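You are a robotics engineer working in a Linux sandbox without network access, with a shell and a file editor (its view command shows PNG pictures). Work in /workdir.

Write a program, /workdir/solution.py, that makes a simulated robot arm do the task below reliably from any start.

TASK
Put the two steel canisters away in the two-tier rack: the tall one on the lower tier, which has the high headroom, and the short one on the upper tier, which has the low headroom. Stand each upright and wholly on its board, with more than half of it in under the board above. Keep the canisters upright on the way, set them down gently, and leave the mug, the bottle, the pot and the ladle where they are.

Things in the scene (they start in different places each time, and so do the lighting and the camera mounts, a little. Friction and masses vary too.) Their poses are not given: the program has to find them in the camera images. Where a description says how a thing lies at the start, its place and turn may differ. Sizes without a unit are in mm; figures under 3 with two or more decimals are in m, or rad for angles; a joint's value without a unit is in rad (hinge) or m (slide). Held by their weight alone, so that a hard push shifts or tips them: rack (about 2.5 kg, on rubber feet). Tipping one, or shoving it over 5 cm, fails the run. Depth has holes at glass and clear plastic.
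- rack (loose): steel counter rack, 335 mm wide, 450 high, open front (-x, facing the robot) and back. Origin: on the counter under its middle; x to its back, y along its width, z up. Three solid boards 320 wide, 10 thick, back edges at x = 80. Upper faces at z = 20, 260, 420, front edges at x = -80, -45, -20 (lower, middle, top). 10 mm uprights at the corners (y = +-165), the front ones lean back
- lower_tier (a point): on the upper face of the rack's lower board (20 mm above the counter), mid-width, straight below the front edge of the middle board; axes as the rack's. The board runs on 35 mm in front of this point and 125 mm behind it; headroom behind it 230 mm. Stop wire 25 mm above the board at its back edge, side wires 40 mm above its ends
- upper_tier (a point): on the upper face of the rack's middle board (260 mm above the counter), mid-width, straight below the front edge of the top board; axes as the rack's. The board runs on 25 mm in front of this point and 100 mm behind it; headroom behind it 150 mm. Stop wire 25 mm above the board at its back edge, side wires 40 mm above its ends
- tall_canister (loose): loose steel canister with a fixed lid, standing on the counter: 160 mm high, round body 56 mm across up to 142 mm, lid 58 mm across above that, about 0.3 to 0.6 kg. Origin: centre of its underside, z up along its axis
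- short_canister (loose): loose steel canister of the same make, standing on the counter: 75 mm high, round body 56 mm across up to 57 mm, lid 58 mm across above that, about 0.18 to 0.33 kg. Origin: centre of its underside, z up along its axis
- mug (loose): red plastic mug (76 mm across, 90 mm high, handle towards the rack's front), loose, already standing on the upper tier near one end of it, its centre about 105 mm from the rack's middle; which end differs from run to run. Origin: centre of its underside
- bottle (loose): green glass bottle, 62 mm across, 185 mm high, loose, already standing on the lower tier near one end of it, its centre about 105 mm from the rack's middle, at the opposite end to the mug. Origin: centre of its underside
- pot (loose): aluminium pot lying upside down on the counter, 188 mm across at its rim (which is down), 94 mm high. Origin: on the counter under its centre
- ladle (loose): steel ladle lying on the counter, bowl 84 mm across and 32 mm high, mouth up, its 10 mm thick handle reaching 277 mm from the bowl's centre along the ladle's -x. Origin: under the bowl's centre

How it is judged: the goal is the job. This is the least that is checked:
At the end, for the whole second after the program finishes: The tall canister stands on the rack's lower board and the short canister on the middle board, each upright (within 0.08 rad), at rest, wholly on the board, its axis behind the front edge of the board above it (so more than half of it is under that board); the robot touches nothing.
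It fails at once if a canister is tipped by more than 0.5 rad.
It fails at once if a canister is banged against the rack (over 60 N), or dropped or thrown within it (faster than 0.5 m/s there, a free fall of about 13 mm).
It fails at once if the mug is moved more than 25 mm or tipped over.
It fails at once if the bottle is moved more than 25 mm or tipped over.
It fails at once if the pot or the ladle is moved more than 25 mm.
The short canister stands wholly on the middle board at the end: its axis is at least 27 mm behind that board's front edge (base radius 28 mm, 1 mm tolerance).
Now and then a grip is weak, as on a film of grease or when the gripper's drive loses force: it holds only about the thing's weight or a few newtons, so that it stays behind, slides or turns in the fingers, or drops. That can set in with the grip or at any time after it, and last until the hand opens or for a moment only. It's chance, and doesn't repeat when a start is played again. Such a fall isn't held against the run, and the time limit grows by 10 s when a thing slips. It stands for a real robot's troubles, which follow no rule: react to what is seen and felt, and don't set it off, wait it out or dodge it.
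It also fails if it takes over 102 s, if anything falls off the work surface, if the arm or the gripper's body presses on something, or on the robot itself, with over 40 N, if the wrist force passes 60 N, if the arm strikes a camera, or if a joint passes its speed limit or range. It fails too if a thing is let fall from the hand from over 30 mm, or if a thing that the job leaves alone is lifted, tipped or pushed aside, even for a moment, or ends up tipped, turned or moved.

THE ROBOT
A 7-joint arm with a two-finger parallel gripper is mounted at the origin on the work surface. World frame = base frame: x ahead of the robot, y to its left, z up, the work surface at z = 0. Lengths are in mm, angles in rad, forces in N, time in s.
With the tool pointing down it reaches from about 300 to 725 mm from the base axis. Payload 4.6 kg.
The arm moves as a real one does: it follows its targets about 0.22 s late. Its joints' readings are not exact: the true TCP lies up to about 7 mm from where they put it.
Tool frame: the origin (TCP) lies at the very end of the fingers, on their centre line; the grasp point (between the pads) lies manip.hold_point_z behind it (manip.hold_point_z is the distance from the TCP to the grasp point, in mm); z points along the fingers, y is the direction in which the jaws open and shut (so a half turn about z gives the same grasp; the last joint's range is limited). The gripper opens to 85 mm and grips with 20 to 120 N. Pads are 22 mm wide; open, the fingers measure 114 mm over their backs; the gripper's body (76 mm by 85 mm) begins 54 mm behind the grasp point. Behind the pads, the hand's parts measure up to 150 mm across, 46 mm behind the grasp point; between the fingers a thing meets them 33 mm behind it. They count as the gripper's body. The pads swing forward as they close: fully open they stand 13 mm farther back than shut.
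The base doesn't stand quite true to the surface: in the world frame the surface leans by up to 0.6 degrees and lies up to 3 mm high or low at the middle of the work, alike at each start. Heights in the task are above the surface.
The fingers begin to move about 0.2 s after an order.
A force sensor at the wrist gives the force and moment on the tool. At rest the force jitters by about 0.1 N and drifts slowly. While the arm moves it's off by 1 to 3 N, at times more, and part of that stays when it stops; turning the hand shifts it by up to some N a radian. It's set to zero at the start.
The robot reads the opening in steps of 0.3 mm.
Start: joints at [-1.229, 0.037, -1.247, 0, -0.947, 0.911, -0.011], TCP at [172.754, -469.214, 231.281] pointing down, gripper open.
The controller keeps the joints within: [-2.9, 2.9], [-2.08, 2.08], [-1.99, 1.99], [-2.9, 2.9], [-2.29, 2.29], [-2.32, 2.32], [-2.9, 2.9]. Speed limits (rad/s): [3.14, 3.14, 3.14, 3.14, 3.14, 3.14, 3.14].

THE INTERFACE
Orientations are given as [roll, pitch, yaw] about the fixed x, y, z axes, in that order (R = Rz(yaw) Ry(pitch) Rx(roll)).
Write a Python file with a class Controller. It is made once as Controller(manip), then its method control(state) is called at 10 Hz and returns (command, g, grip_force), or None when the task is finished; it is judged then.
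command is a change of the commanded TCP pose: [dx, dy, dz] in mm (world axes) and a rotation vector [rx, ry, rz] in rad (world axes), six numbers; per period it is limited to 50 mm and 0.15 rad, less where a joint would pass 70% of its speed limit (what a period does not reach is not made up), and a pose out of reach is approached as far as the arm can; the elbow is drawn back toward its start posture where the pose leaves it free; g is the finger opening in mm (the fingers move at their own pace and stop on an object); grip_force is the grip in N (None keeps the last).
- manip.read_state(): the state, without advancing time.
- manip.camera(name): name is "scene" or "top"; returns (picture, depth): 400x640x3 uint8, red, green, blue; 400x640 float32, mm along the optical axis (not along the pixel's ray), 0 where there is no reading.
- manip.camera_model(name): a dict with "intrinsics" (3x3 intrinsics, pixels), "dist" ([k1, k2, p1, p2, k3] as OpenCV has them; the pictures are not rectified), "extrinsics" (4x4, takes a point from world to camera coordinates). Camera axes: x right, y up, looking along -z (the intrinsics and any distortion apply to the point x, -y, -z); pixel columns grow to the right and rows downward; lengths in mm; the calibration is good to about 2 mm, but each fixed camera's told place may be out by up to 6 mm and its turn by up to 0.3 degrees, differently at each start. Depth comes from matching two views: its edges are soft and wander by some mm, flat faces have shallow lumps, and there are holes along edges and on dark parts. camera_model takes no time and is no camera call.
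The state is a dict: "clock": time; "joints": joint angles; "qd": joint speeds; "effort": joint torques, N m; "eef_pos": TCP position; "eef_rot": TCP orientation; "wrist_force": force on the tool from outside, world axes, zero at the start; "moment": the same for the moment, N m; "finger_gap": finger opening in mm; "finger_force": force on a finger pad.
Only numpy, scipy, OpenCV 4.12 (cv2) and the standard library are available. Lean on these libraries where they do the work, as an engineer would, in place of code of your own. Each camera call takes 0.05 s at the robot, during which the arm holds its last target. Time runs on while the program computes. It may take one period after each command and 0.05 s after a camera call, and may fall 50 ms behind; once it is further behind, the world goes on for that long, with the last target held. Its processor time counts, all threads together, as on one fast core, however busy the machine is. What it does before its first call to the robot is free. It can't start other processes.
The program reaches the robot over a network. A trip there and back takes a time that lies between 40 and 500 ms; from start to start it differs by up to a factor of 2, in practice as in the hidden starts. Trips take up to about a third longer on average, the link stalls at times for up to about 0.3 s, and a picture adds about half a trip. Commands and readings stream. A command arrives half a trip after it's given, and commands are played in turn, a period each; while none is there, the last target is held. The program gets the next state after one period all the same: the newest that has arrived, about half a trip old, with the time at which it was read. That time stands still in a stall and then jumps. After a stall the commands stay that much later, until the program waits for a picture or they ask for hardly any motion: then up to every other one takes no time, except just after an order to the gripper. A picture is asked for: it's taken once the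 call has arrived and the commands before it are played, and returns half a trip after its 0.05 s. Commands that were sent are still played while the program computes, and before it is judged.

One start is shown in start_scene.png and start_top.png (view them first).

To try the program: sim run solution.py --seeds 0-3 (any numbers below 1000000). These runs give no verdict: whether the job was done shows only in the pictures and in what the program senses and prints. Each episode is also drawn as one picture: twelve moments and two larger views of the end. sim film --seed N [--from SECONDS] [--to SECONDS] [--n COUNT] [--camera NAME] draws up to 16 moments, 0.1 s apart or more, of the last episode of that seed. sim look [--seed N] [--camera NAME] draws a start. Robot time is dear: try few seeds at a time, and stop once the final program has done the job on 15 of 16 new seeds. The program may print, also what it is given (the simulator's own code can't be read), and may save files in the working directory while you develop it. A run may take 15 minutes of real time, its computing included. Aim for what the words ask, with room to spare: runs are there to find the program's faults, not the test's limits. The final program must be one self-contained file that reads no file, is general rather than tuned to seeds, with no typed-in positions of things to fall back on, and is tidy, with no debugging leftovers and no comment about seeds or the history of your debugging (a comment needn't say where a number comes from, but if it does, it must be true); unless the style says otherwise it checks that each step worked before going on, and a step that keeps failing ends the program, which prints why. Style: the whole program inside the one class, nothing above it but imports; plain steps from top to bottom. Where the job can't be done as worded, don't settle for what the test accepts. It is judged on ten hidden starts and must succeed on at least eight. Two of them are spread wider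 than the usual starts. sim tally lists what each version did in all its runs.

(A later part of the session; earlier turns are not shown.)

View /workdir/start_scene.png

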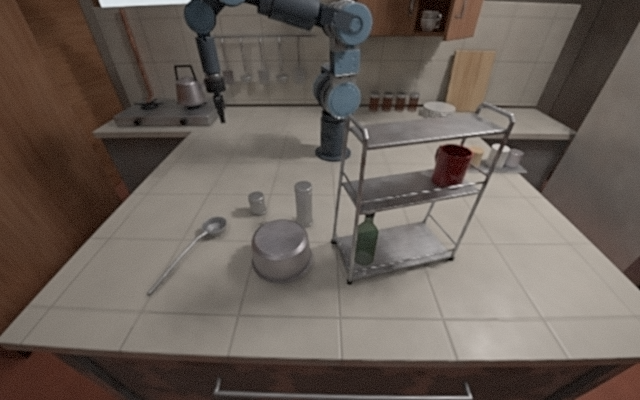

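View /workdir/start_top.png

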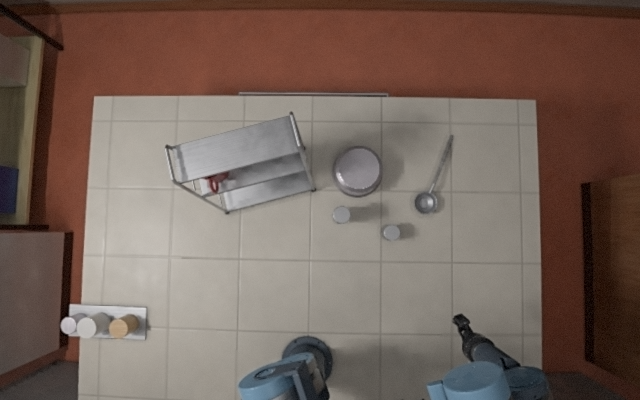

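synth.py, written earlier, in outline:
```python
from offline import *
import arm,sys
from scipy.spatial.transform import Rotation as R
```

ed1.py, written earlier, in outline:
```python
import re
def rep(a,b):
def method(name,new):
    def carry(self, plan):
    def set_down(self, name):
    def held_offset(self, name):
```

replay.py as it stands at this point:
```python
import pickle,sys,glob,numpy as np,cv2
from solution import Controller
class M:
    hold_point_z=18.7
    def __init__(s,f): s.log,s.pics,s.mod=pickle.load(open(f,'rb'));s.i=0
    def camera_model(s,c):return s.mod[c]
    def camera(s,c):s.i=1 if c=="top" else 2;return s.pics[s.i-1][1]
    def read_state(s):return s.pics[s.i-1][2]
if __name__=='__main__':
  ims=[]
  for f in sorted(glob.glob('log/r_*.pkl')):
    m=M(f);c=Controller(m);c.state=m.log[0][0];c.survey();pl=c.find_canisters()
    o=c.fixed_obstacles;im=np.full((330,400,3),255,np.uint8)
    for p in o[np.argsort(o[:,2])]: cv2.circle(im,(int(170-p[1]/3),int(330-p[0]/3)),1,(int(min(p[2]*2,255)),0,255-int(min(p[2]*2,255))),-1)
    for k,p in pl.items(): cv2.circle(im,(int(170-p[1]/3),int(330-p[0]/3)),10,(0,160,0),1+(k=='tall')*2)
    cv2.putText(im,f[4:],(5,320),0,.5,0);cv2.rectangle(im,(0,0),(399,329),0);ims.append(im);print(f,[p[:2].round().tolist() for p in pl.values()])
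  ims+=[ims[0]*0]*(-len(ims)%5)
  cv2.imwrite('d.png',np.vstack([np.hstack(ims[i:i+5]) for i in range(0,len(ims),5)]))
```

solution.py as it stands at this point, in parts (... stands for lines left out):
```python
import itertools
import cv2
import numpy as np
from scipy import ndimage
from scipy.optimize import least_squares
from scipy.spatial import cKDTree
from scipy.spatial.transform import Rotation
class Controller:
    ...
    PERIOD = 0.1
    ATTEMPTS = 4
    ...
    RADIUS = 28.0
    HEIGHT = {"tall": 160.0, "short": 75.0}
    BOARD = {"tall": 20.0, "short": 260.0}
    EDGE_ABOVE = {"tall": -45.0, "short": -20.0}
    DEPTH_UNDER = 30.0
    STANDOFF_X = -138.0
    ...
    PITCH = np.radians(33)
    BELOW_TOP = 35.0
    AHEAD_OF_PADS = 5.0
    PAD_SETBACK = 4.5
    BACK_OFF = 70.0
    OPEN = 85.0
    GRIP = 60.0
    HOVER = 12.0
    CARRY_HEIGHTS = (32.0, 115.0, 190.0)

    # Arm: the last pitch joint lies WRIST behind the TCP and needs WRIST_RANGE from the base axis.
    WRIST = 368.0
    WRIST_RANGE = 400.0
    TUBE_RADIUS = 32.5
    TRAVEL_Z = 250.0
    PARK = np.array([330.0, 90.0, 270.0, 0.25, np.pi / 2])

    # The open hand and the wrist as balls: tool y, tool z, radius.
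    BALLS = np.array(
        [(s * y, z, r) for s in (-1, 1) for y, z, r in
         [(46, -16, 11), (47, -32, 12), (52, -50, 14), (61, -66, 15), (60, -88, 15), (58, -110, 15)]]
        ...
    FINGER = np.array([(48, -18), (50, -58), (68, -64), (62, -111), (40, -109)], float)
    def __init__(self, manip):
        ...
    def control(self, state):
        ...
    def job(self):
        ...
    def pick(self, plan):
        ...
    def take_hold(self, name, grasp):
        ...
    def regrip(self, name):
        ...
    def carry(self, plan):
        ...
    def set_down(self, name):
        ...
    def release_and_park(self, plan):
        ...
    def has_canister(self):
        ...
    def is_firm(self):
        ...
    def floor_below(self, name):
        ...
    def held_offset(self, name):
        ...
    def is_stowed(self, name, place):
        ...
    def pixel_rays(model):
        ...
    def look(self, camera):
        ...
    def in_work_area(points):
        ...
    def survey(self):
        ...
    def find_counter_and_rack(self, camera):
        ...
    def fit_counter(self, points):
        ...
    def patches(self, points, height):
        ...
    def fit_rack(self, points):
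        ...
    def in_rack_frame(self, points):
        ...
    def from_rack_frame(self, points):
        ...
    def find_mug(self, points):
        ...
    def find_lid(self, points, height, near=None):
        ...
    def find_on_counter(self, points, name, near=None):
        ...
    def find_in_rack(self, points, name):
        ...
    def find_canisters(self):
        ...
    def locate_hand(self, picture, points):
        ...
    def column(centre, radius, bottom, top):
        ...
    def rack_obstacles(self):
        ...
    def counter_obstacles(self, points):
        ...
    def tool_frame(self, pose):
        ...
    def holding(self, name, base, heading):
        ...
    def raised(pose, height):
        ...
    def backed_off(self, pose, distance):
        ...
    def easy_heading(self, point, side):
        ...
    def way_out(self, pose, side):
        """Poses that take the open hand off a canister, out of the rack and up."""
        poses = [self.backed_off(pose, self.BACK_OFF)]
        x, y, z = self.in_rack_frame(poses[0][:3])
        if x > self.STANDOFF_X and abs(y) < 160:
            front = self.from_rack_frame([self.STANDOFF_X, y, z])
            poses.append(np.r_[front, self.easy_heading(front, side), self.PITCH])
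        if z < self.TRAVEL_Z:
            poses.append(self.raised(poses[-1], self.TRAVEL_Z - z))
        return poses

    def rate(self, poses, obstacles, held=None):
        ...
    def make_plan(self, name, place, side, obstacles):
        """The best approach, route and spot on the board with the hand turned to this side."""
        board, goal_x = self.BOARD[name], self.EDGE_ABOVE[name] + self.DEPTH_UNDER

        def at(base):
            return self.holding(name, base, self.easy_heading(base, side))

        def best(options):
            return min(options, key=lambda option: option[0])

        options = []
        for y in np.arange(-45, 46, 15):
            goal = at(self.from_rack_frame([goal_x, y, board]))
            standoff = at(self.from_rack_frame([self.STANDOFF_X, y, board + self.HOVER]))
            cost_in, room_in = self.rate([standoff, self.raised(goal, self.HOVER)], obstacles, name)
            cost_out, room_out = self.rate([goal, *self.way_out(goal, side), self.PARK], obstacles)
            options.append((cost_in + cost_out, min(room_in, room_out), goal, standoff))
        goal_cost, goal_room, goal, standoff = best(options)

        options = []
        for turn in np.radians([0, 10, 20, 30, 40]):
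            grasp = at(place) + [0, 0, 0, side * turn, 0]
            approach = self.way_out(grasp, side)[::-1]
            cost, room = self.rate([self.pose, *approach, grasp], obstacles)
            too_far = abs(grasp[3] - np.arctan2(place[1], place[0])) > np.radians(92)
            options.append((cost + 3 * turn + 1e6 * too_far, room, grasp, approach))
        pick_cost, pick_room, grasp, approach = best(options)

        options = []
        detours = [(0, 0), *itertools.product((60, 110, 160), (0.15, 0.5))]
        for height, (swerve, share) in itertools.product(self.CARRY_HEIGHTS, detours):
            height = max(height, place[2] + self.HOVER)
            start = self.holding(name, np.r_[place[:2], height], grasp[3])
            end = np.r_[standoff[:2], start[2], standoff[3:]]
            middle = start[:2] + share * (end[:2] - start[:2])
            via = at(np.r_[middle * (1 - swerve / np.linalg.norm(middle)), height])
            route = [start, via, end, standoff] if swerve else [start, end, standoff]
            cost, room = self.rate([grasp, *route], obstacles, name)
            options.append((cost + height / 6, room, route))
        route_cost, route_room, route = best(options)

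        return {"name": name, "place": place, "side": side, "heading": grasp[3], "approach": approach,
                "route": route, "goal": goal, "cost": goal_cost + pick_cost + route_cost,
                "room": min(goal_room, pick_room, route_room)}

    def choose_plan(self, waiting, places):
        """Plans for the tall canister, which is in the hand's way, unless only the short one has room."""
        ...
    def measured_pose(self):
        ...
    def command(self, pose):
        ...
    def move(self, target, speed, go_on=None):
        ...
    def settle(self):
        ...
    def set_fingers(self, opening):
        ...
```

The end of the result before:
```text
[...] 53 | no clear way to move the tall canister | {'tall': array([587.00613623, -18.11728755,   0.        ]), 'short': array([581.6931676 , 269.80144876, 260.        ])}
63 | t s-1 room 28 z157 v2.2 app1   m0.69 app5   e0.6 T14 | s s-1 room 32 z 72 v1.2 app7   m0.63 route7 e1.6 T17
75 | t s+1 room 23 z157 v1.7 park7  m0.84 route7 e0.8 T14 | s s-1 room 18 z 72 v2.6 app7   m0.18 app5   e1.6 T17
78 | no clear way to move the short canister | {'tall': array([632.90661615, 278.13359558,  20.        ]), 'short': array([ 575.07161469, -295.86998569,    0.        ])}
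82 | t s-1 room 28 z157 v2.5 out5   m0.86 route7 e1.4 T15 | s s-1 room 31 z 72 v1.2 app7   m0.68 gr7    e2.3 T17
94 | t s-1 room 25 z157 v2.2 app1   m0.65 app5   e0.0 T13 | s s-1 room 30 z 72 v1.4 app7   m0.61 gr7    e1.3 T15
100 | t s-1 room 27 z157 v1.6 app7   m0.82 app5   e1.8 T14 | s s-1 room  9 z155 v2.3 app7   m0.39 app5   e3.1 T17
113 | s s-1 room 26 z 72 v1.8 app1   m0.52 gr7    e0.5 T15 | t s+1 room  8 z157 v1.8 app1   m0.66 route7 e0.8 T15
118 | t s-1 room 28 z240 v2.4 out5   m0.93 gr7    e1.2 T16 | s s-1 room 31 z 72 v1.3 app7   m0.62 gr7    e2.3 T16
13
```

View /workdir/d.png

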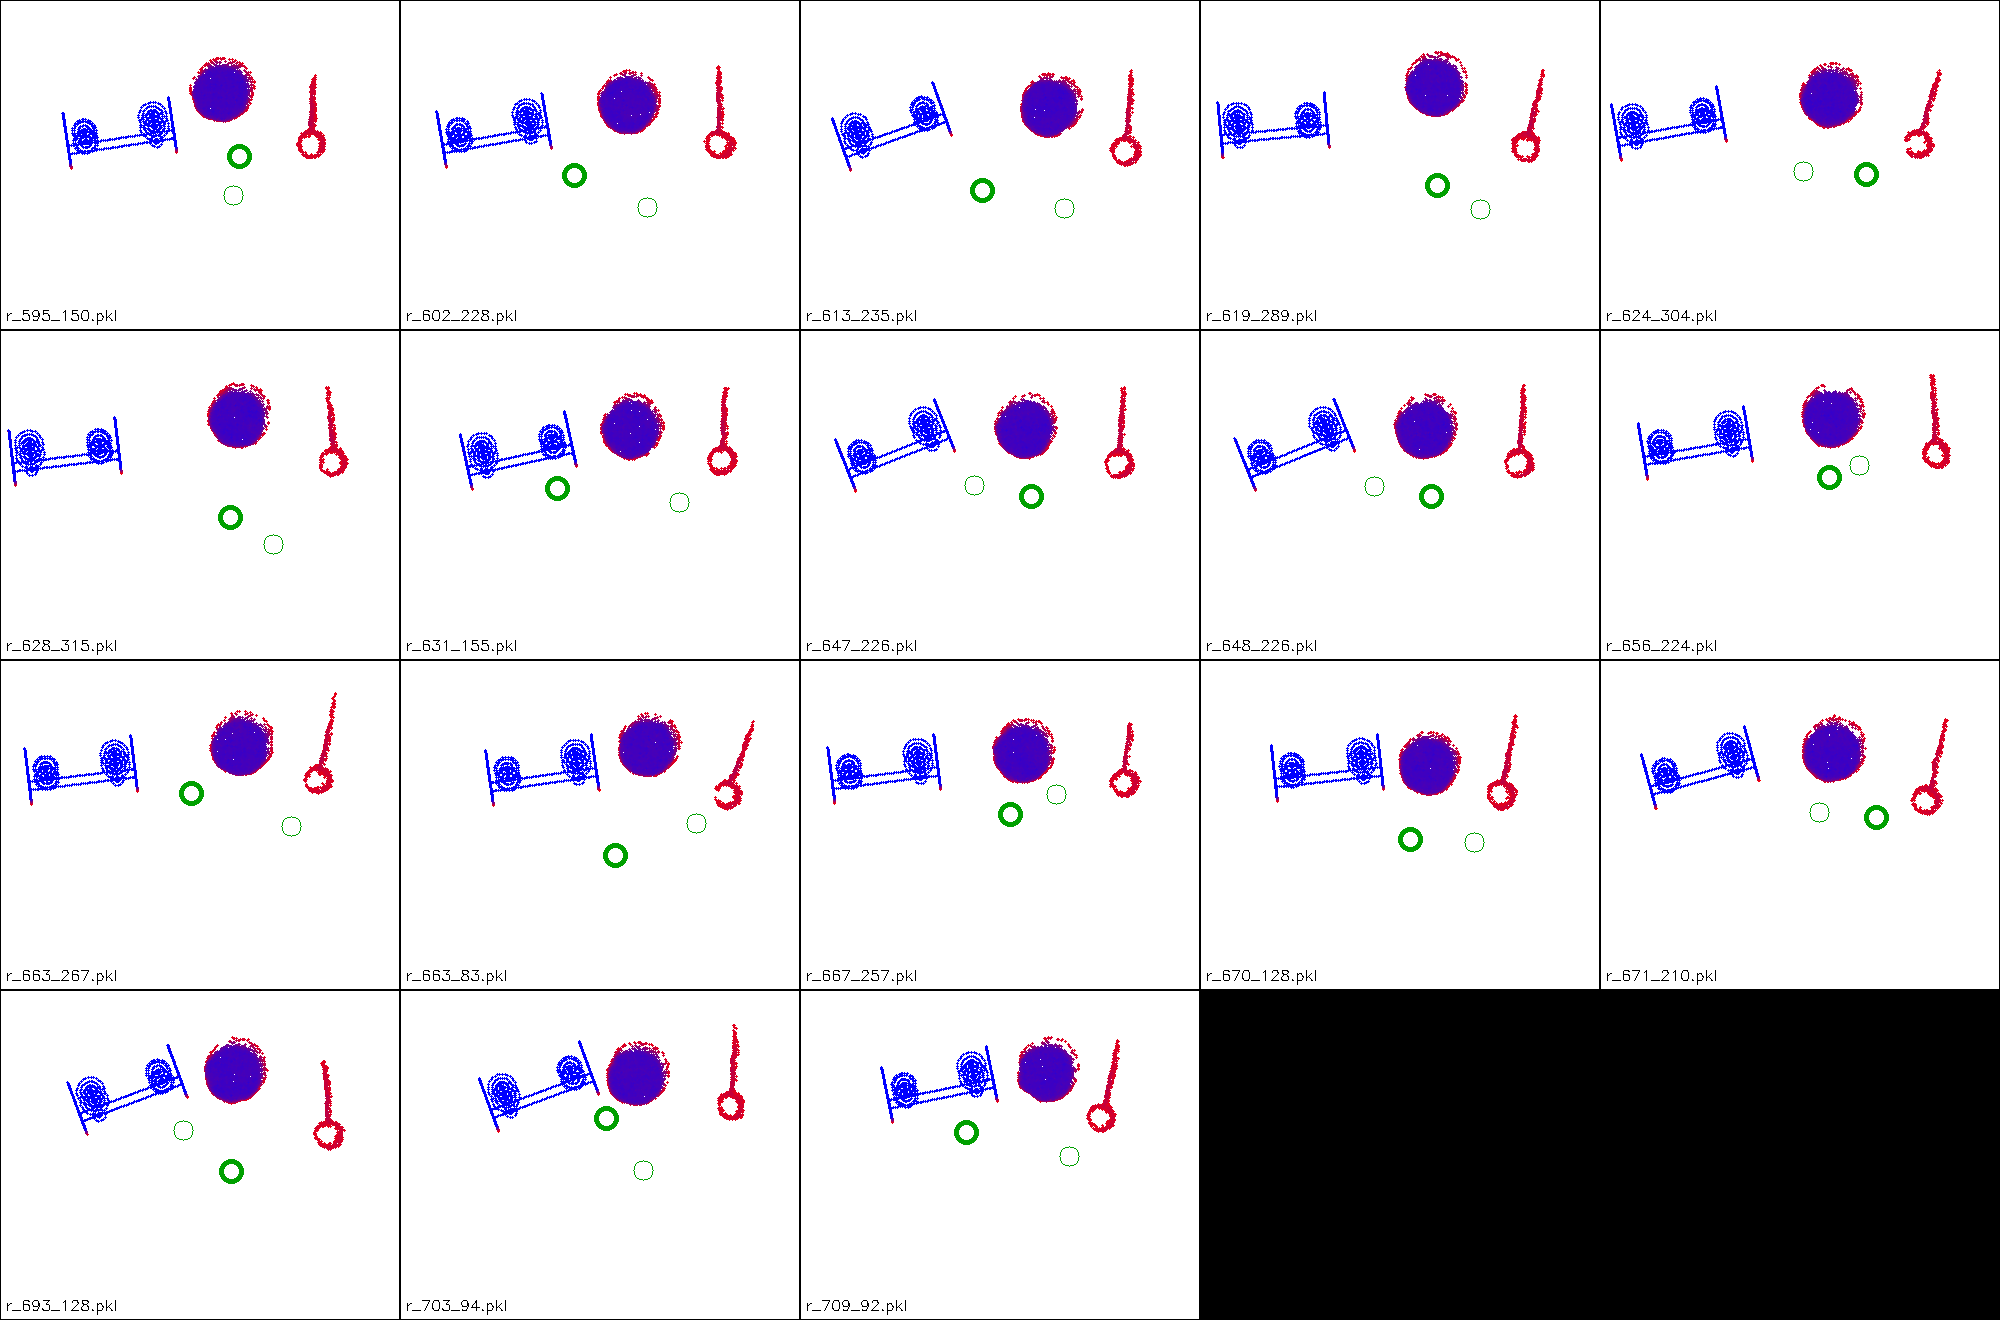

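```bash
cd /workdir; cat > dbg.py <<'E'
import re,solution,numpy as np
src=open('solution.py').read().replace('        return {"name": name, "place"','        self.dbg.append((name,side,np.round([goal_room,pick_room,route_room]).tolist(),self.in_rack_frame(place)[:2].round().tolist(),round(np.degrees(grasp[3]))))\n        return {"name": name, "place"')
exec(src,solution.__dict__);solution.Controller.dbg=D=[]
import synth,replay,glob
for s in (10,29,34,53,78,100,113):
    D.clear();synth.trial(s);print(s);[print('  ',d) for d in D]
for f in sorted(glob.glob('log/r_*.pkl')):
    m=replay.M(f);c=solution.Controller(m);c.state=m.log[0][0];c.survey();pl=c.find_canisters();pl={'tall':pl['short'],'short':pl['tall']};w=['tall','short'];o=[]
    try:
      while w:
        p=c.choose_plan(w,pl);n=p['name'];w.remove(n);pl[n]=p['goal'][:3]-[0,0,c.HEIGHT[n]-35];c.pose=c.PARK.copy();o.append((n,p['side'],round(p['room']),int(p['route'][0][2])))
    except RuntimeError as e:o.append(e)
    print(f,o)
E
python3 dbg.py
```

```text
10
   ('tall', 1, [4.0, 95.0, 4.0], [-276.0, -59.0], 49)
   ('tall', -1, [-7.0, 55.0, -7.0], [-276.0, -59.0], -59)
   ('short', 1, [32.0, -12.0, -12.0], [-171.0, -6.0], 86)
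   ('short', -1, [-4.0, 32.0, 23.0], [-171.0, -6.0], -47)
   ('short', 1, [32.0, 102.0, 65.0], [-171.0, -6.0], 46)
   ('short', -1, [-4.0, 80.0, 44.0], [-171.0, -6.0], -37)
29
   ('tall', 1, [-6.0, inf, 62.0], [-363.0, -435.0], 19)
   ('tall', -1, [22.0, 4.0, 29.0], [-363.0, -435.0], -104)
   ('short', 1, [17.0, -5.0, -5.0], [-95.0, -304.0], 31)
   ('short', -1, [9.0, 5.0, 26.0], [-95.0, -304.0], -53)
   ('short', 1, [17.0, 14.0, 14.0], [-95.0, -304.0], 31)
   ('short', -1, [9.0, 5.0, 26.0], [-95.0, -304.0], -53)
34
   ('tall', 1, [6.0, 94.0, 29.0], [-76.0, -639.0], -4)
   ('tall', -1, [27.0, 72.0, 37.0], [-76.0, -639.0], -58)
   ('short', 1, [-9.0, 34.0, 26.0], [-10.0, -233.0], 46)
   ('short', -1, [31.0, -19.0, -15.0], [-10.0, -233.0], -31)
53
   ('tall', 1, [-12.0, 39.0, 28.0], [-23.0, -286.0], 36)
   ('tall', -1, [28.0, -12.0, -3.0], [-23.0, -286.0], -50)
   ('short', 1, [15.0, 39.0, 30.0], [-132.0, -228.0], 61)
   ('short', -1, [24.0, 4.0, 4.0], [-132.0, -228.0], -55)
   ('tall', 1, [-12.0, 39.0, 39.0], [-23.0, -286.0], 36)
   ('tall', -1, [28.0, -13.0, 7.0], [-23.0, -286.0], -40)
78
   ('tall', 1, [19.0, 81.0, 73.0], [-234.0, -364.0], 43)
   ('tall', -1, [27.0, 98.0, 56.0], [-234.0, -364.0], -63)
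   ('short', 1, [-4.0, 33.0, 29.0], [-205.0, -590.0], -2)
   ('short', -1, [32.0, -0.0, -0.0], [-205.0, -590.0], -52)
100
   ('tall', 1, [19.0, 63.0, 37.0], [-237.0, -535.0], 0)
   ('tall', -1, [27.0, 42.0, 37.0], [-237.0, -535.0], -64)
   ('short', 1, [-2.0, 33.0, 32.0], [-144.0, -498.0], -3)
   ('short', -1, [31.0, 9.0, 9.0], [-144.0, -498.0], -46)
113
   ('tall', 1, [8.0, inf, 31.0], [-188.0, -444.0], 7)
   ('tall', -1, [8.0, 8.0, 8.0], [-188.0, -444.0], -88)
   ('short', 1, [-10.0, 52.0, 30.0], [-182.0, -156.0], 59)
   ('short', -1, [26.0, 45.0, 45.0], [-182.0, -156.0], -75)
   ('tall', 1, [8.0, inf, 61.0], [-188.0, -444.0], 7)
   ('tall', -1, [8.0, 8.0, 8.0], [-188.0, -444.0], -88)
log/r_595_150.pkl [('tall', 1, 16, 157), ('short', -1, 28, 72)]
log/r_602_228.pkl [('tall', -1, 23, 157), ('short', -1, 31, 72)]
log/r_613_235.pkl [('tall', -1, 24, 157), ('short', 1, 28, 72)]
log/r_619_289.pkl [('tall', -1, 28, 157), ('short', -1, 31, 72)]
log/r_624_304.pkl [('tall', -1, 28, 157), ('short', -1, 29, 72)]
log/r_628_315.pkl [('tall', -1, 28, 157), ('short', -1, 31, 72)]
log/r_631_155.pkl [('tall', -1, 23, 157), ('short', 1, 28, 72)]
log/r_647_226.pkl [('tall', 1, 26, 157), ('short', -1, 28, 72)]
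log/r_648_226.pkl [('tall', 1, 26, 157), ('short', -1, 28, 72)]
log/r_656_224.pkl [('tall', -1, 26, 240), ('short', -1, 31, 72)]
log/r_663_267.pkl [('tall', -1, 27, 157), ('short', -1, 32, 72)]
log/r_663_83.pkl [('tall', 1, 25, 157), ('short', -1, 29, 72)]
log/r_667_257.pkl [('tall', -1, 27, 240), ('short', -1, 32, 72)]
log/r_670_128.pkl [('tall', -1, 25, 157), ('short', -1, 30, 72)]
log/r_671_210.pkl [('tall', 1, 24, 157), ('short', -1, 29, 72)]
log/r_693_128.pkl [('tall', 1, 26, 157), ('short', 1, 31, 72)]
log/r_703_94.pkl [('tall', 1, 27, 157), ('short', 1, 23, 72)]
log/r_709_92.pkl [('short', -1, 25, 72), ('tall', 1, 26, 157)]
```

```bash
cd /workdir; cat > ed5.py <<'E'
from ed1 import *
import ed1
rep('''        for y in np.arange(-45, 46, 15):
            goal = at(self.from_rack_frame([goal_x, y, board]))
            standoff = at(self.from_rack_frame([self.STANDOFF_X, y, board + self.HOVER]))
''','''        offsets = np.arange(0, 61, 15) * np.sign(self.mug_y if name == "tall" else -self.mug_y)
        for y, unturn in itertools.product(offsets, self.STRAIGHTENING[name]):
            straighter = [0, 0, 0, -side * unturn, 0]
            goal = at(self.from_rack_frame([goal_x, y, board])) + straighter
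            standoff = at(self.from_rack_frame([self.STANDOFF_X, y, board + self.HOVER])) + straighter
''')
rep("options.append((cost_in + cost_out, min(","options.append((cost_in + cost_out + 60 * unturn, min(")
rep('''            end = np.r_[standoff[:2], start[2], standoff[3:]]
''','''            end = at(np.r_[standoff[:2], height])
''')
rep('''    TUBE_RADIUS = 32.5
''','''    # At the rack the hand may be turned back towards the radial line, more so at the upper tier.
    STRAIGHTENING = {"tall": (0.0, 0.15), "short": (0.0, 0.17, 0.34)}
    TUBE_RADIUS = 32.5
''')
rep('''            poses.append(np.r_[front, self.easy_heading(front, side), self.PITCH])''',
'''            turn = self.easy_heading(front, side) - self.easy_heading(pose, side)
            poses.append(np.r_[front, pose[3] + turn, self.PITCH])''')
open('solution.py','w').write(ed1.s)
E
python3 ed5.py
OMP_NUM_THREADS=1 python3 synth.py 160 > s.txt; grep -E "no clear|v2\.[2-9]|v[3-9]|room +[0-9] |m0\.[0-2]|e[4-9]" s.txt; grep -c z240 s.txt
```

```text
0 | t s-1 room 27 z157 v1.8 app7   m0.69 route7 e0.7 T15 | s s-1 room 23 z 72 v1.3 app7   m0.67 route7 e1.5 T15
2 | t s+1 room 25 z157 v1.6 park7  m0.67 app7   e0.2 T14 | s s+1 room 27 z 72 v1.7 app1   m0.60 route7 e1.7 T17
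5 | t s-1 room 27 z157 v2.2 app1   m0.71 app5   e0.8 T13 | s s-1 room 30 z 72 v1.4 app7   m0.71 gr7    e1.6 T14
6 | t s-1 room 26 z157 v1.7 app7   m0.65 route7 e0.6 T15 | s s+1 room 25 z 72 v1.6 app1   m0.74 gr7    e1.8 T15
7 | t s-1 room 26 z157 v1.6 app1   m0.66 route7 e1.5 T15 | s s-1 room 28 z 72 v1.2 app7   m0.64 gr7    e1.6 T16
8 | t s-1 room 28 z157 v1.6 app1   m0.65 app7   e1.4 T15 | s s-1 room 32 z 72 v1.3 park7  m0.53 route7 e1.6 T18
9 | t s-1 room 23 z157 v1.6 app7   m0.63 app7   e1.6 T14 | s s+1 room 30 z 72 v1.7 app1   m0.70 route7 e1.7 T16
12 | t s-1 room 28 z157 v1.7 app7   m0.61 route7 e1.3 T15 | s s-1 room 30 z 72 v1.2 app7   m0.57 route7 e1.6 T18
15 | t s-1 room 27 z157 v2.2 app1   m0.72 app5   e1.8 T13 | s s-1 room 32 z 72 v1.4 app7   m0.70 gr7    e1.0 T15
16 | t s-1 room 28 z240 v1.6 app7   m0.82 app5   e2.4 T15 | s s-1 room 31 z 72 v1.2 park7  m0.60 route7 e1.2 T17
17 | t s+1 room 25 z157 v1.5 park7  m0.84 gr7    e0.5 T14 | s s+1 room 30 z 72 v2.0 app1   m0.58 route7 e0.5 T17
19 | t s-1 room 28 z157 v1.7 app1   m0.76 gr7    e1.8 T15 | s s-1 room 32 z 72 v1.3 park7  m0.66 route7 e1.6 T16
20 | t s-1 room 24 z157 v1.6 app1   m0.79 route7 e0.7 T13 | s s-1 room 32 z 72 v1.4 park7  m0.61 route7 e1.5 T17
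21 | t s+1 room 25 z157 v1.4 app6   m0.78 route7 e1.4 T15 | s s-1 room 29 z 72 v1.3 app7   m0.71 gr7    e1.6 T15
23 | t s-1 room 28 z157 v1.6 app1   m0.86 route7 e1.9 T14 | s s-1 room 31 z 72 v1.2 park7  m0.62 route7 e1.6 T17
24 | t s+1 room 22 z157 v1.6 park7  m0.62 route7 e0.7 T15 | s s-1 room 29 z 72 v1.4 park7  m0.61 route7 e0.9 T18
26 | t s-1 room 25 z157 v1.6 app7   m0.76 route7 e0.7 T14 | s s-1 room 31 z 72 v1.3 park7  m0.64 route7 e1.3 T16
27 | t s-1 room 28 z157 v2.2 app1   m0.67 app5   e1.7 T13 | s s-1 room 30 z 72 v1.2 park7  m0.63 route7 e1.3 T17
28 | t s-1 room 26 z157 v1.6 out5   m0.67 app7   e2.0 T15 | s s-1 room 28 z 72 v2.2 app7   m0.30 app5   e1.8 T18
29 | t s+1 room 18 z157 v2.4 route6 m0.47 out5   e0.2 T16 | s s+1 room 14 z 72 v1.7 app7   m0.62 route7 e0.9 T15
30 | t s-1 room 28 z157 v1.8 app7   m0.61 route7 e0.1 T15 | s s-1 room 29 z 72 v2.0 app7   m0.54 route7 e2.8 T17
31 | t s+1 room 28 z157 v1.4 park7  m0.85 app5   e1.4 T13 | s s+1 room 30 z 72 v1.8 app1   m0.66 route7 e0.7 T16
32 | t s-1 room 22 z157 v1.6 app1   m0.82 route7 e0.7 T13 | s s-1 room 31 z 72 v1.4 park7  m0.57 gr7    e0.9 T17
33 | t s+1 room 27 z157 v1.5 park7  m0.68 app7   e0.5 T15 | s s+1 room 29 z 72 v1.8 app1   m0.54 route7 e0.9 T18
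34 | t s-1 room 27 z157 v1.6 park7  m0.72 app5   e1.8 T14 | s s+1 room 20 z 72 v1.9 out7   m0.57 route7 e1.5 T16
35 | t s+1 room 22 z157 v1.6 park7  m0.79 out5   e0.9 T14 | s s+1 room 29 z 72 v1.7 app1   m0.56 route7 e0.8 T17
36 | t s+1 room 20 z157 v1.5 park7  m0.41 route7 e0.1 T16 | s s+1 room 30 z 72 v1.7 app1   m0.62 gr7    e1.0 T16
37 | t s-1 room 28 z157 v1.8 app7   m0.65 route7 e1.9 T15 | s s-1 room 32 z 72 v1.3 app7   m0.71 gr7    e1.6 T15
38 | t s+1 room 27 z157 v1.6 park7  m0.76 out5   e1.7 T14 | s s+1 room 29 z 72 v1.9 app1   m0.53 route7 e0.5 T18
39 | t s-1 room 24 z157 v1.7 app7   m0.51 route7 e2.5 T15 | s s-1 room 32 z 72 v1.3 park7  m0.55 gr7    e1.6 T17
40 | t s+1 room 27 z157 v1.4 park7  m0.84 gr7    e0.9 T14 | s s-1 room 26 z 72 v1.2 park7  m0.56 route7 e1.6 T19
42 | t s-1 room 22 z157 v2.7 route6 m0.67 app7   e2.8 T14 | s s+1 room 29 z 72 v1.7 app7   m0.56 gr7    e0.1 T14
43 | t s-1 room 26 z157 v1.6 app7   m0.70 out5   e0.0 T14 | s s-1 room 31 z 72 v1.4 app6   m0.64 route7 e2.0 T18
44 | t s+1 room 16 z157 v1.6 park7  m0.74 app5   e0.0 T15 | s s+1 room 20 z 72 v1.8 app1   m0.48 route7 e0.6 T17
45 | t s-1 room 24 z157 v1.8 app1   m0.67 route7 e0.0 T14 | s s+1 room 30 z 72 v1.8 app7   m0.67 gr7    e0.0 T13
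47 | t s-1 room 26 z157 v1.7 app7   m0.73 route7 e1.8 T14 | s s-1 room 31 z 72 v1.4 app7   m0.69 gr7    e1.4 T15
48 | t s-1 room 24 z157 v1.6 app7   m0.72 out5   e1.0 T14 | s s-1 room 31 z 72 v1.3 park7  m0.48 route7 e1.3 T19
49 | t s-1 room 28 z157 v1.7 app7   m0.67 route7 e0.6 T15 | s s-1 room 30 z 72 v1.3 park7  m0.66 route7 e1.9 T16
50 | t s-1 room 26 z157 v2.0 app1   m0.65 app7   e1.7 T14 | s s-1 room 31 z 72 v1.2 app7   m0.64 route7 e1.4 T18
51 | t s-1 room 25 z157 v1.7 app1   m0.91 gr7    e1.6 T12 | s s-1 room 30 z 72 v1.2 park7  m0.62 route7 e1.5 T18
52 | t s-1 room 27 z157 v1.9 app7   m0.74 route7 e1.7 T15 | s s-1 room 28 z 72 v1.7 app7   m0.70 route7 e1.5 T18
53 | t s+1 room 12 z240 v1.7 route6 m0.39 out5   e0.8 T17 | s s+1 room 15 z 72 v1.8 app7   m0.58 route7 e0.5 T15
54 | t s-1 room 28 z240 v1.9 app7   m0.79 out5   e0.7 T16 | s s+1 room 16 z 72 v1.9 app1   m0.45 route7 e0.7 T18
55 | t s-1 room 28 z157 v2.0 out5   m0.56 route7 e1.5 T16 | s s-1 room 32 z 72 v1.3 app7   m0.57 gr7    e1.1 T16
58 | t s-1 room 28 z157 v2.1 app1   m0.78 app5   e1.9 T13 | s s-1 room 32 z 72 v1.3 park7  m0.59 route7 e1.4 T18
59 | t s-1 room 28 z157 v1.8 app7   m0.55 route7 e2.1 T16 | s s-1 room 32 z 72 v1.2 park7  m0.59 route7 e1.6 T18
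60 | t s-1 room 23 z157 v1.6 app7   m0.84 gr7    e0.4 T14 | s s-1 room 24 z 72 v2.5 app7   m0.25 app5   e0.7 T17
62 | t s+1 room 25 z157 v1.4 park7  m0.74 route7 e0.6 T15 | s s-1 room 29 z 72 v1.3 app7   m0.71 gr7    e1.6 T15
63 | t s-1 room 28 z157 v2.2 app1   m0.69 app5   e0.6 T14 | s s-1 room 32 z 72 v1.2 app7   m0.63 route7 e1.6 T17
64 | t s-1 room 28 z157 v1.8 app7   m0.60 route7 e1.4 T15 | s s-1 room 32 z 72 v1.3 app7   m0.61 gr7    e0.2 T16
65 | t s-1 room 25 z157 v1.7 park7  m0.73 route7 e0.2 T14 | s s+1 room 20 z 72 v1.6 app6   m0.56 route7 e2.2 T17
66 | t s-1 room 28 z157 v1.9 out5   m0.73 route7 e1.9 T15 | s s-1 room 32 z 72 v1.2 app7   m0.65 route7 e1.3 T17
68 | t s-1 room 27 z157 v1.6 app1   m0.76 route7 e0.8 T14 | s s-1 room 29 z 72 v1.4 app7   m0.66 gr7    e1.6 T14
69 | t s+1 room 27 z157 v1.6 app6   m0.70 app5   e1.0 T14 | s s+1 room 29 z 72 v1.8 app1   m0.60 route7 e1.1 T17
70 | t s-1 room 27 z157 v1.6 app7   m0.71 out5   e1.3 T14 | s s-1 room 17 z 72 v1.3 park7  m0.47 route7 e1.6 T18
71 | t s+1 room 23 z157 v1.5 park7  m0.81 gr7    e0.7 T14 | s s-1 room 28 z 72 v1.4 park7  m0.53 route7 e1.0 T18
73 | t s-1 room 27 z157 v1.8 app1   m0.71 out5   e2.3 T13 | s s-1 room 29 z 72 v1.2 park7  m0.55 route7 e1.0 T18
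75 | t s+1 room 23 z157 v1.7 park7  m0.84 route7 e0.8 T14 | s s-1 room 18 z 72 v2.6 app7   m0.18 app5   e1.6 T17
76 | t s-1 room 27 z157 v2.0 out5   m0.74 route7 e1.6 T15 | s s-1 room 29 z 72 v1.1 park7  m0.55 route7 e0.8 T19
80 | t s+1 room 22 z157 v1.6 park7  m0.61 route7 e0.0 T15 | s s-1 room 31 z 72 v1.3 app7   m0.67 gr7    e1.4 T14
82 | t s-1 room 28 z157 v2.5 out5   m0.86 route7 e1.4 T15 | s s-1 room 31 z 72 v1.2 app7   m0.68 gr7    e2.3 T17
83 | t s+1 room 25 z157 v1.7 park7  m0.70 app5   e1.6 T13 | s s+1 room 27 z 72 v1.8 app1   m0.64 route7 e1.7 T17
85 | t s-1 room 22 z240 v1.8 app7   m0.81 route7 e0.9 T16 | s s+1 room 18 z 72 v1.8 app1   m0.49 route7 e0.5 T17
86 | t s+1 room 27 z157 v1.5 park7  m0.80 out5   e0.4 T12 | s s+1 room 29 z 72 v1.8 app1   m0.59 route7 e1.0 T17
87 | t s-1 room 28 z157 v1.8 app7   m0.69 route7 e1.4 T15 | s s-1 room 32 z 72 v1.3 app7   m0.71 gr7    e1.6 T15
88 | t s-1 room 26 z157 v1.8 app7   m0.56 route7 e1.9 T15 | s s-1 room 28 z 72 v1.4 park7  m0.57 gr7    e1.0 T16
90 | t s-1 room 26 z157 v1.8 app1   m0.71 out5   e0.0 T13 | s s-1 room 31 z 72 v1.3 park7  m0.63 route7 e2.2 T17
91 | t s-1 room 26 z157 v1.6 park7  m0.68 route7 e0.6 T15 | s s-1 room 28 z 72 v1.3 park7  m0.70 gr7    e1.4 T15
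92 | t s+1 room 25 z157 v1.6 park7  m0.71 app5   e0.5 T14 | s s-1 room 29 z 72 v1.2 park7  m0.56 route7 e1.1 T18
94 | t s-1 room 24 z157 v2.2 app1   m0.65 app5   e0.0 T13 | s s-1 room 30 z 72 v1.4 app7   m0.61 gr7    e1.3 T15
95 | t s-1 room 28 z157 v1.6 app7   m0.69 route7 e1.2 T15 | s s-1 room 32 z 72 v1.3 app7   m0.69 gr7    e1.3 T16
96 | t s-1 room 27 z157 v1.7 app7   m0.63 route7 e1.5 T15 | s s-1 room 29 z 72 v1.3 app7   m0.64 gr7    e1.6 T15
98 | t s-1 room 28 z157 v1.6 app1   m0.77 gr7    e0.4 T15 | s s-1 room 32 z 72 v1.1 app7   m0.53 route7 e0.9 T20
101 | t s+1 room 27 z157 v1.4 park7  m0.86 route5 e1.4 T14 | s s+1 room 29 z 72 v1.9 app1   m0.56 route7 e0.3 T17
102 | t s+1 room 22 z157 v1.5 park7  m0.66 route7 e1.0 T16 | s s-1 room 25 z 72 v1.4 park7  m0.65 gr7    e0.8 T15
105 | t s-1 room 27 z157 v1.8 out5   m0.66 route7 e2.1 T16 | s s-1 room 32 z 72 v1.4 app7   m0.63 gr7    e1.4 T15
106 | t s-1 room 26 z157 v1.9 app7   m0.82 route7 e1.8 T14 | s s-1 room 28 z 72 v1.7 app6   m0.51 app5   e2.6 T16
107 | t s+1 room 23 z240 v1.4 park7  m0.82 route7 e0.5 T17 | s s-1 room 30 z 72 v1.5 app7   m0.68 gr7    e1.5 T13
108 | t s-1 room 28 z157 v1.6 app7   m0.58 route7 e1.8 T15 | s s-1 room 32 z 72 v1.4 app7   m0.68 gr7    e0.4 T14
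109 | t s-1 room 24 z157 v1.6 app7   m0.75 route7 e1.7 T14 | s s-1 room 30 z 72 v1.4 app7   m0.69 gr7    e1.7 T15
110 | t s-1 room 23 z157 v1.6 app7   m0.66 app7   e1.3 T14 | s s+1 room 30 z 72 v1.7 app1   m0.70 route7 e0.7 T16
111 | t s+1 room 19 z157 v1.6 park7  m0.44 route7 e0.2 T15 | s s-1 room 22 z 72 v1.4 park7  m0.55 gr7    e0.3 T15
112 | t s-1 room 26 z157 v1.6 park7  m0.39 route7 e2.1 T16 | s s-1 room 28 z 72 v1.4 app7   m0.50 gr7    e1.1 T16
113 | t s+1 room 16 z157 v2.3 route6 m0.43 route7 e0.5 T16 | s s-1 room 26 z 72 v1.4 app7   m0.52 gr7    e0.5 T15
115 | t s-1 room 24 z157 v1.6 app1   m0.72 gr7    e1.3 T14 | s s-1 room 30 z 72 v1.2 park7  m0.55 route7 e1.6 T18
116 | t s-1 room 25 z157 v1.6 app1   m0.72 out5   e0.0 T15 | s s+1 room 29 z 72 v1.8 app1   m0.55 route7 e0.8 T18
117 | t s+1 room 26 z157 v1.4 park7  m0.90 route5 e1.2 T14 | s s+1 room 31 z 72 v1.8 app1   m0.70 route7 e1.1 T16
118 | t s-1 room 28 z240 v2.4 out5   m0.93 gr7    e1.2 T16 | s s-1 room 31 z 72 v1.3 app7   m0.62 gr7    e2.3 T16
119 | t s-1 room 24 z157 v1.8 app1   m0.63 app7   e2.2 T14 | s s+1 room 29 z 72 v1.7 app1   m0.71 route7 e2.2 T16
120 | t s+1 room 25 z157 v1.5 park7  m0.61 route7 e0.4 T15 | s s-1 room 29 z 72 v1.2 app7   m0.69 gr7    e1.5 T16
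121 | t s+1 room 26 z157 v1.5 park7  m0.73 route7 e0.0 T15 | s s+1 room 31 z 72 v1.7 app7   m0.72 gr7    e0.1 T13
123 | t s+1 room 24 z157 v1.6 park7  m0.54 route7 e0.5 T15 | s s-1 room 29 z 72 v1.3 app7   m0.63 gr7    e1.3 T15
124 | t s+1 room 26 z157 v1.3 park7  m0.83 route7 e1.0 T15 | s s-1 room 26 z 72 v1.2 park7  m0.61 route7 e1.4 T18
125 | t s-1 room 27 z157 v1.8 app7   m0.67 route7 e1.4 T15 | s s-1 room 29 z 72 v1.3 app7   m0.65 gr7    e1.6 T14
126 | t s-1 room 15 z157 v1.6 park7  m0.60 route7 e0.2 T15 | s s+1 room 18 z 72 v1.8 app1   m0.35 route7 e0.9 T19
127 | t s-1 room 19 z157 v1.8 app7   m0.67 route7 e0.9 T14 | s s+1 room 19 z 72 v1.9 app7   m0.59 route7 e3.1 T16
128 | t s-1 room 24 z157 v1.8 app7   m0.84 route7 e0.6 T14 | s s-1 room 30 z 72 v1.3 park7  m0.64 route7 e1.6 T17
130 | t s+1 room 19 z157 v1.6 park7  m0.61 route7 e0.7 T15 | s s+1 room 29 z 72 v1.8 app7   m0.66 gr7    e0.5 T13
131 | t s-1 room 27 z157 v1.9 app7   m0.62 route7 e1.1 T15 | s s-1 room 28 z 72 v1.4 app7   m0.66 gr7    e1.5 T14
132 | t s-1 room 21 z157 v1.7 app6   m0.71 app5   e2.1 T14 | s s+1 room 22 z 72 v1.4 app7   m0.63 route7 e0.8 T16
134 | t s-1 room 23 z157 v1.6 app7   m0.75 gr7    e1.5 T14 | s s-1 room 29 z 72 v1.2 app7   m0.69 route7 e1.3 T17
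136 | s s-1 room 26 z 72 v2.1 app1   m0.52 gr7    e0.5 T15 | t s-1 room 21 z157 v2.3 route6 m0.55 out5   e0.2 T15
137 | t s+1 room 25 z157 v1.5 park7  m0.60 route7 e0.8 T15 | s s-1 room 29 z 72 v1.4 app7   m0.70 gr7    e1.6 T14
138 | t s-1 room 27 z157 v1.6 app7   m0.69 route7 e1.8 T15 | s s-1 room 29 z 72 v1.2 park7  m0.65 route7 e1.6 T17
139 | t s+1 room 16 z157 v1.4 park7  m0.75 out5   e0.7 T15 | s s-1 room 27 z 72 v1.3 park7  m0.53 route7 e1.6 T19
140 | t s+1 room 25 z157 v1.4 park7  m0.63 app7   e1.0 T15 | s s-1 room 29 z 72 v1.4 app6   m0.64 route7 e2.2 T18
141 | t s-1 room 27 z157 v2.0 out5   m0.80 gr7    e0.7 T14 | s s-1 room 24 z 72 v1.3 app7   m0.70 route7 e1.3 T17
142 | t s+1 room 20 z157 v2.2 route6 m0.62 out5   e0.0 T14 | s s+1 room 26 z 72 v1.7 app1   m0.64 route7 e1.9 T15
143 | t s-1 room 28 z240 v1.7 app7   m0.77 route7 e1.8 T17 | s s-1 room 31 z 72 v1.4 app7   m0.55 gr7    e1.6 T15
147 | t s-1 room 26 z157 v2.0 out5   m0.45 route7 e1.4 T16 | s s-1 room 28 z 72 v1.4 app7   m0.58 gr7    e2.7 T15
149 | t s-1 room 22 z157 v1.6 park7  m0.67 route7 e1.2 T14 | s s+1 room 17 z 72 v1.8 app1   m0.49 route7 e0.4 T17
150 | t s-1 room 23 z157 v1.6 park7  m0.67 route7 e1.6 T15 | s s-1 room 31 z 72 v1.5 park7  m0.58 route7 e1.2 T16
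152 | t s-1 room 22 z240 v1.6 app6   m0.79 app5   e2.3 T15 | s s-1 room 31 z 72 v1.4 park7  m0.56 route7 e1.1 T17
153 | t s-1 room 28 z157 v1.8 app7   m0.72 route7 e1.4 T14 | s s+1 room 28 z 72 v1.6 app7   m0.74 gr7    e2.5 T14
155 | t s-1 room 28 z157 v1.6 park7  m0.49 route7 e0.6 T15 | s s-1 room 32 z 72 v1.4 app7   m0.58 gr7    e1.7 T16
156 | t s+1 room 18 z157 v2.3 route6 m0.36 route7 e0.7 T16 | s s-1 room 26 z 72 v1.3 app7   m0.49 gr7    e0.2 T15
157 | t s-1 room 28 z157 v2.1 app1   m0.70 out5   e2.6 T13 | s s+1 room 27 z 72 v1.9 out7   m0.65 route7 e1.6 T15
159 | t s-1 room 27 z157 v1.6 app7   m0.72 route7 e1.8 T15 | s s-1 room 29 z 72 v1.2 park7  m0.58 route7 e1.6 T18
17
```

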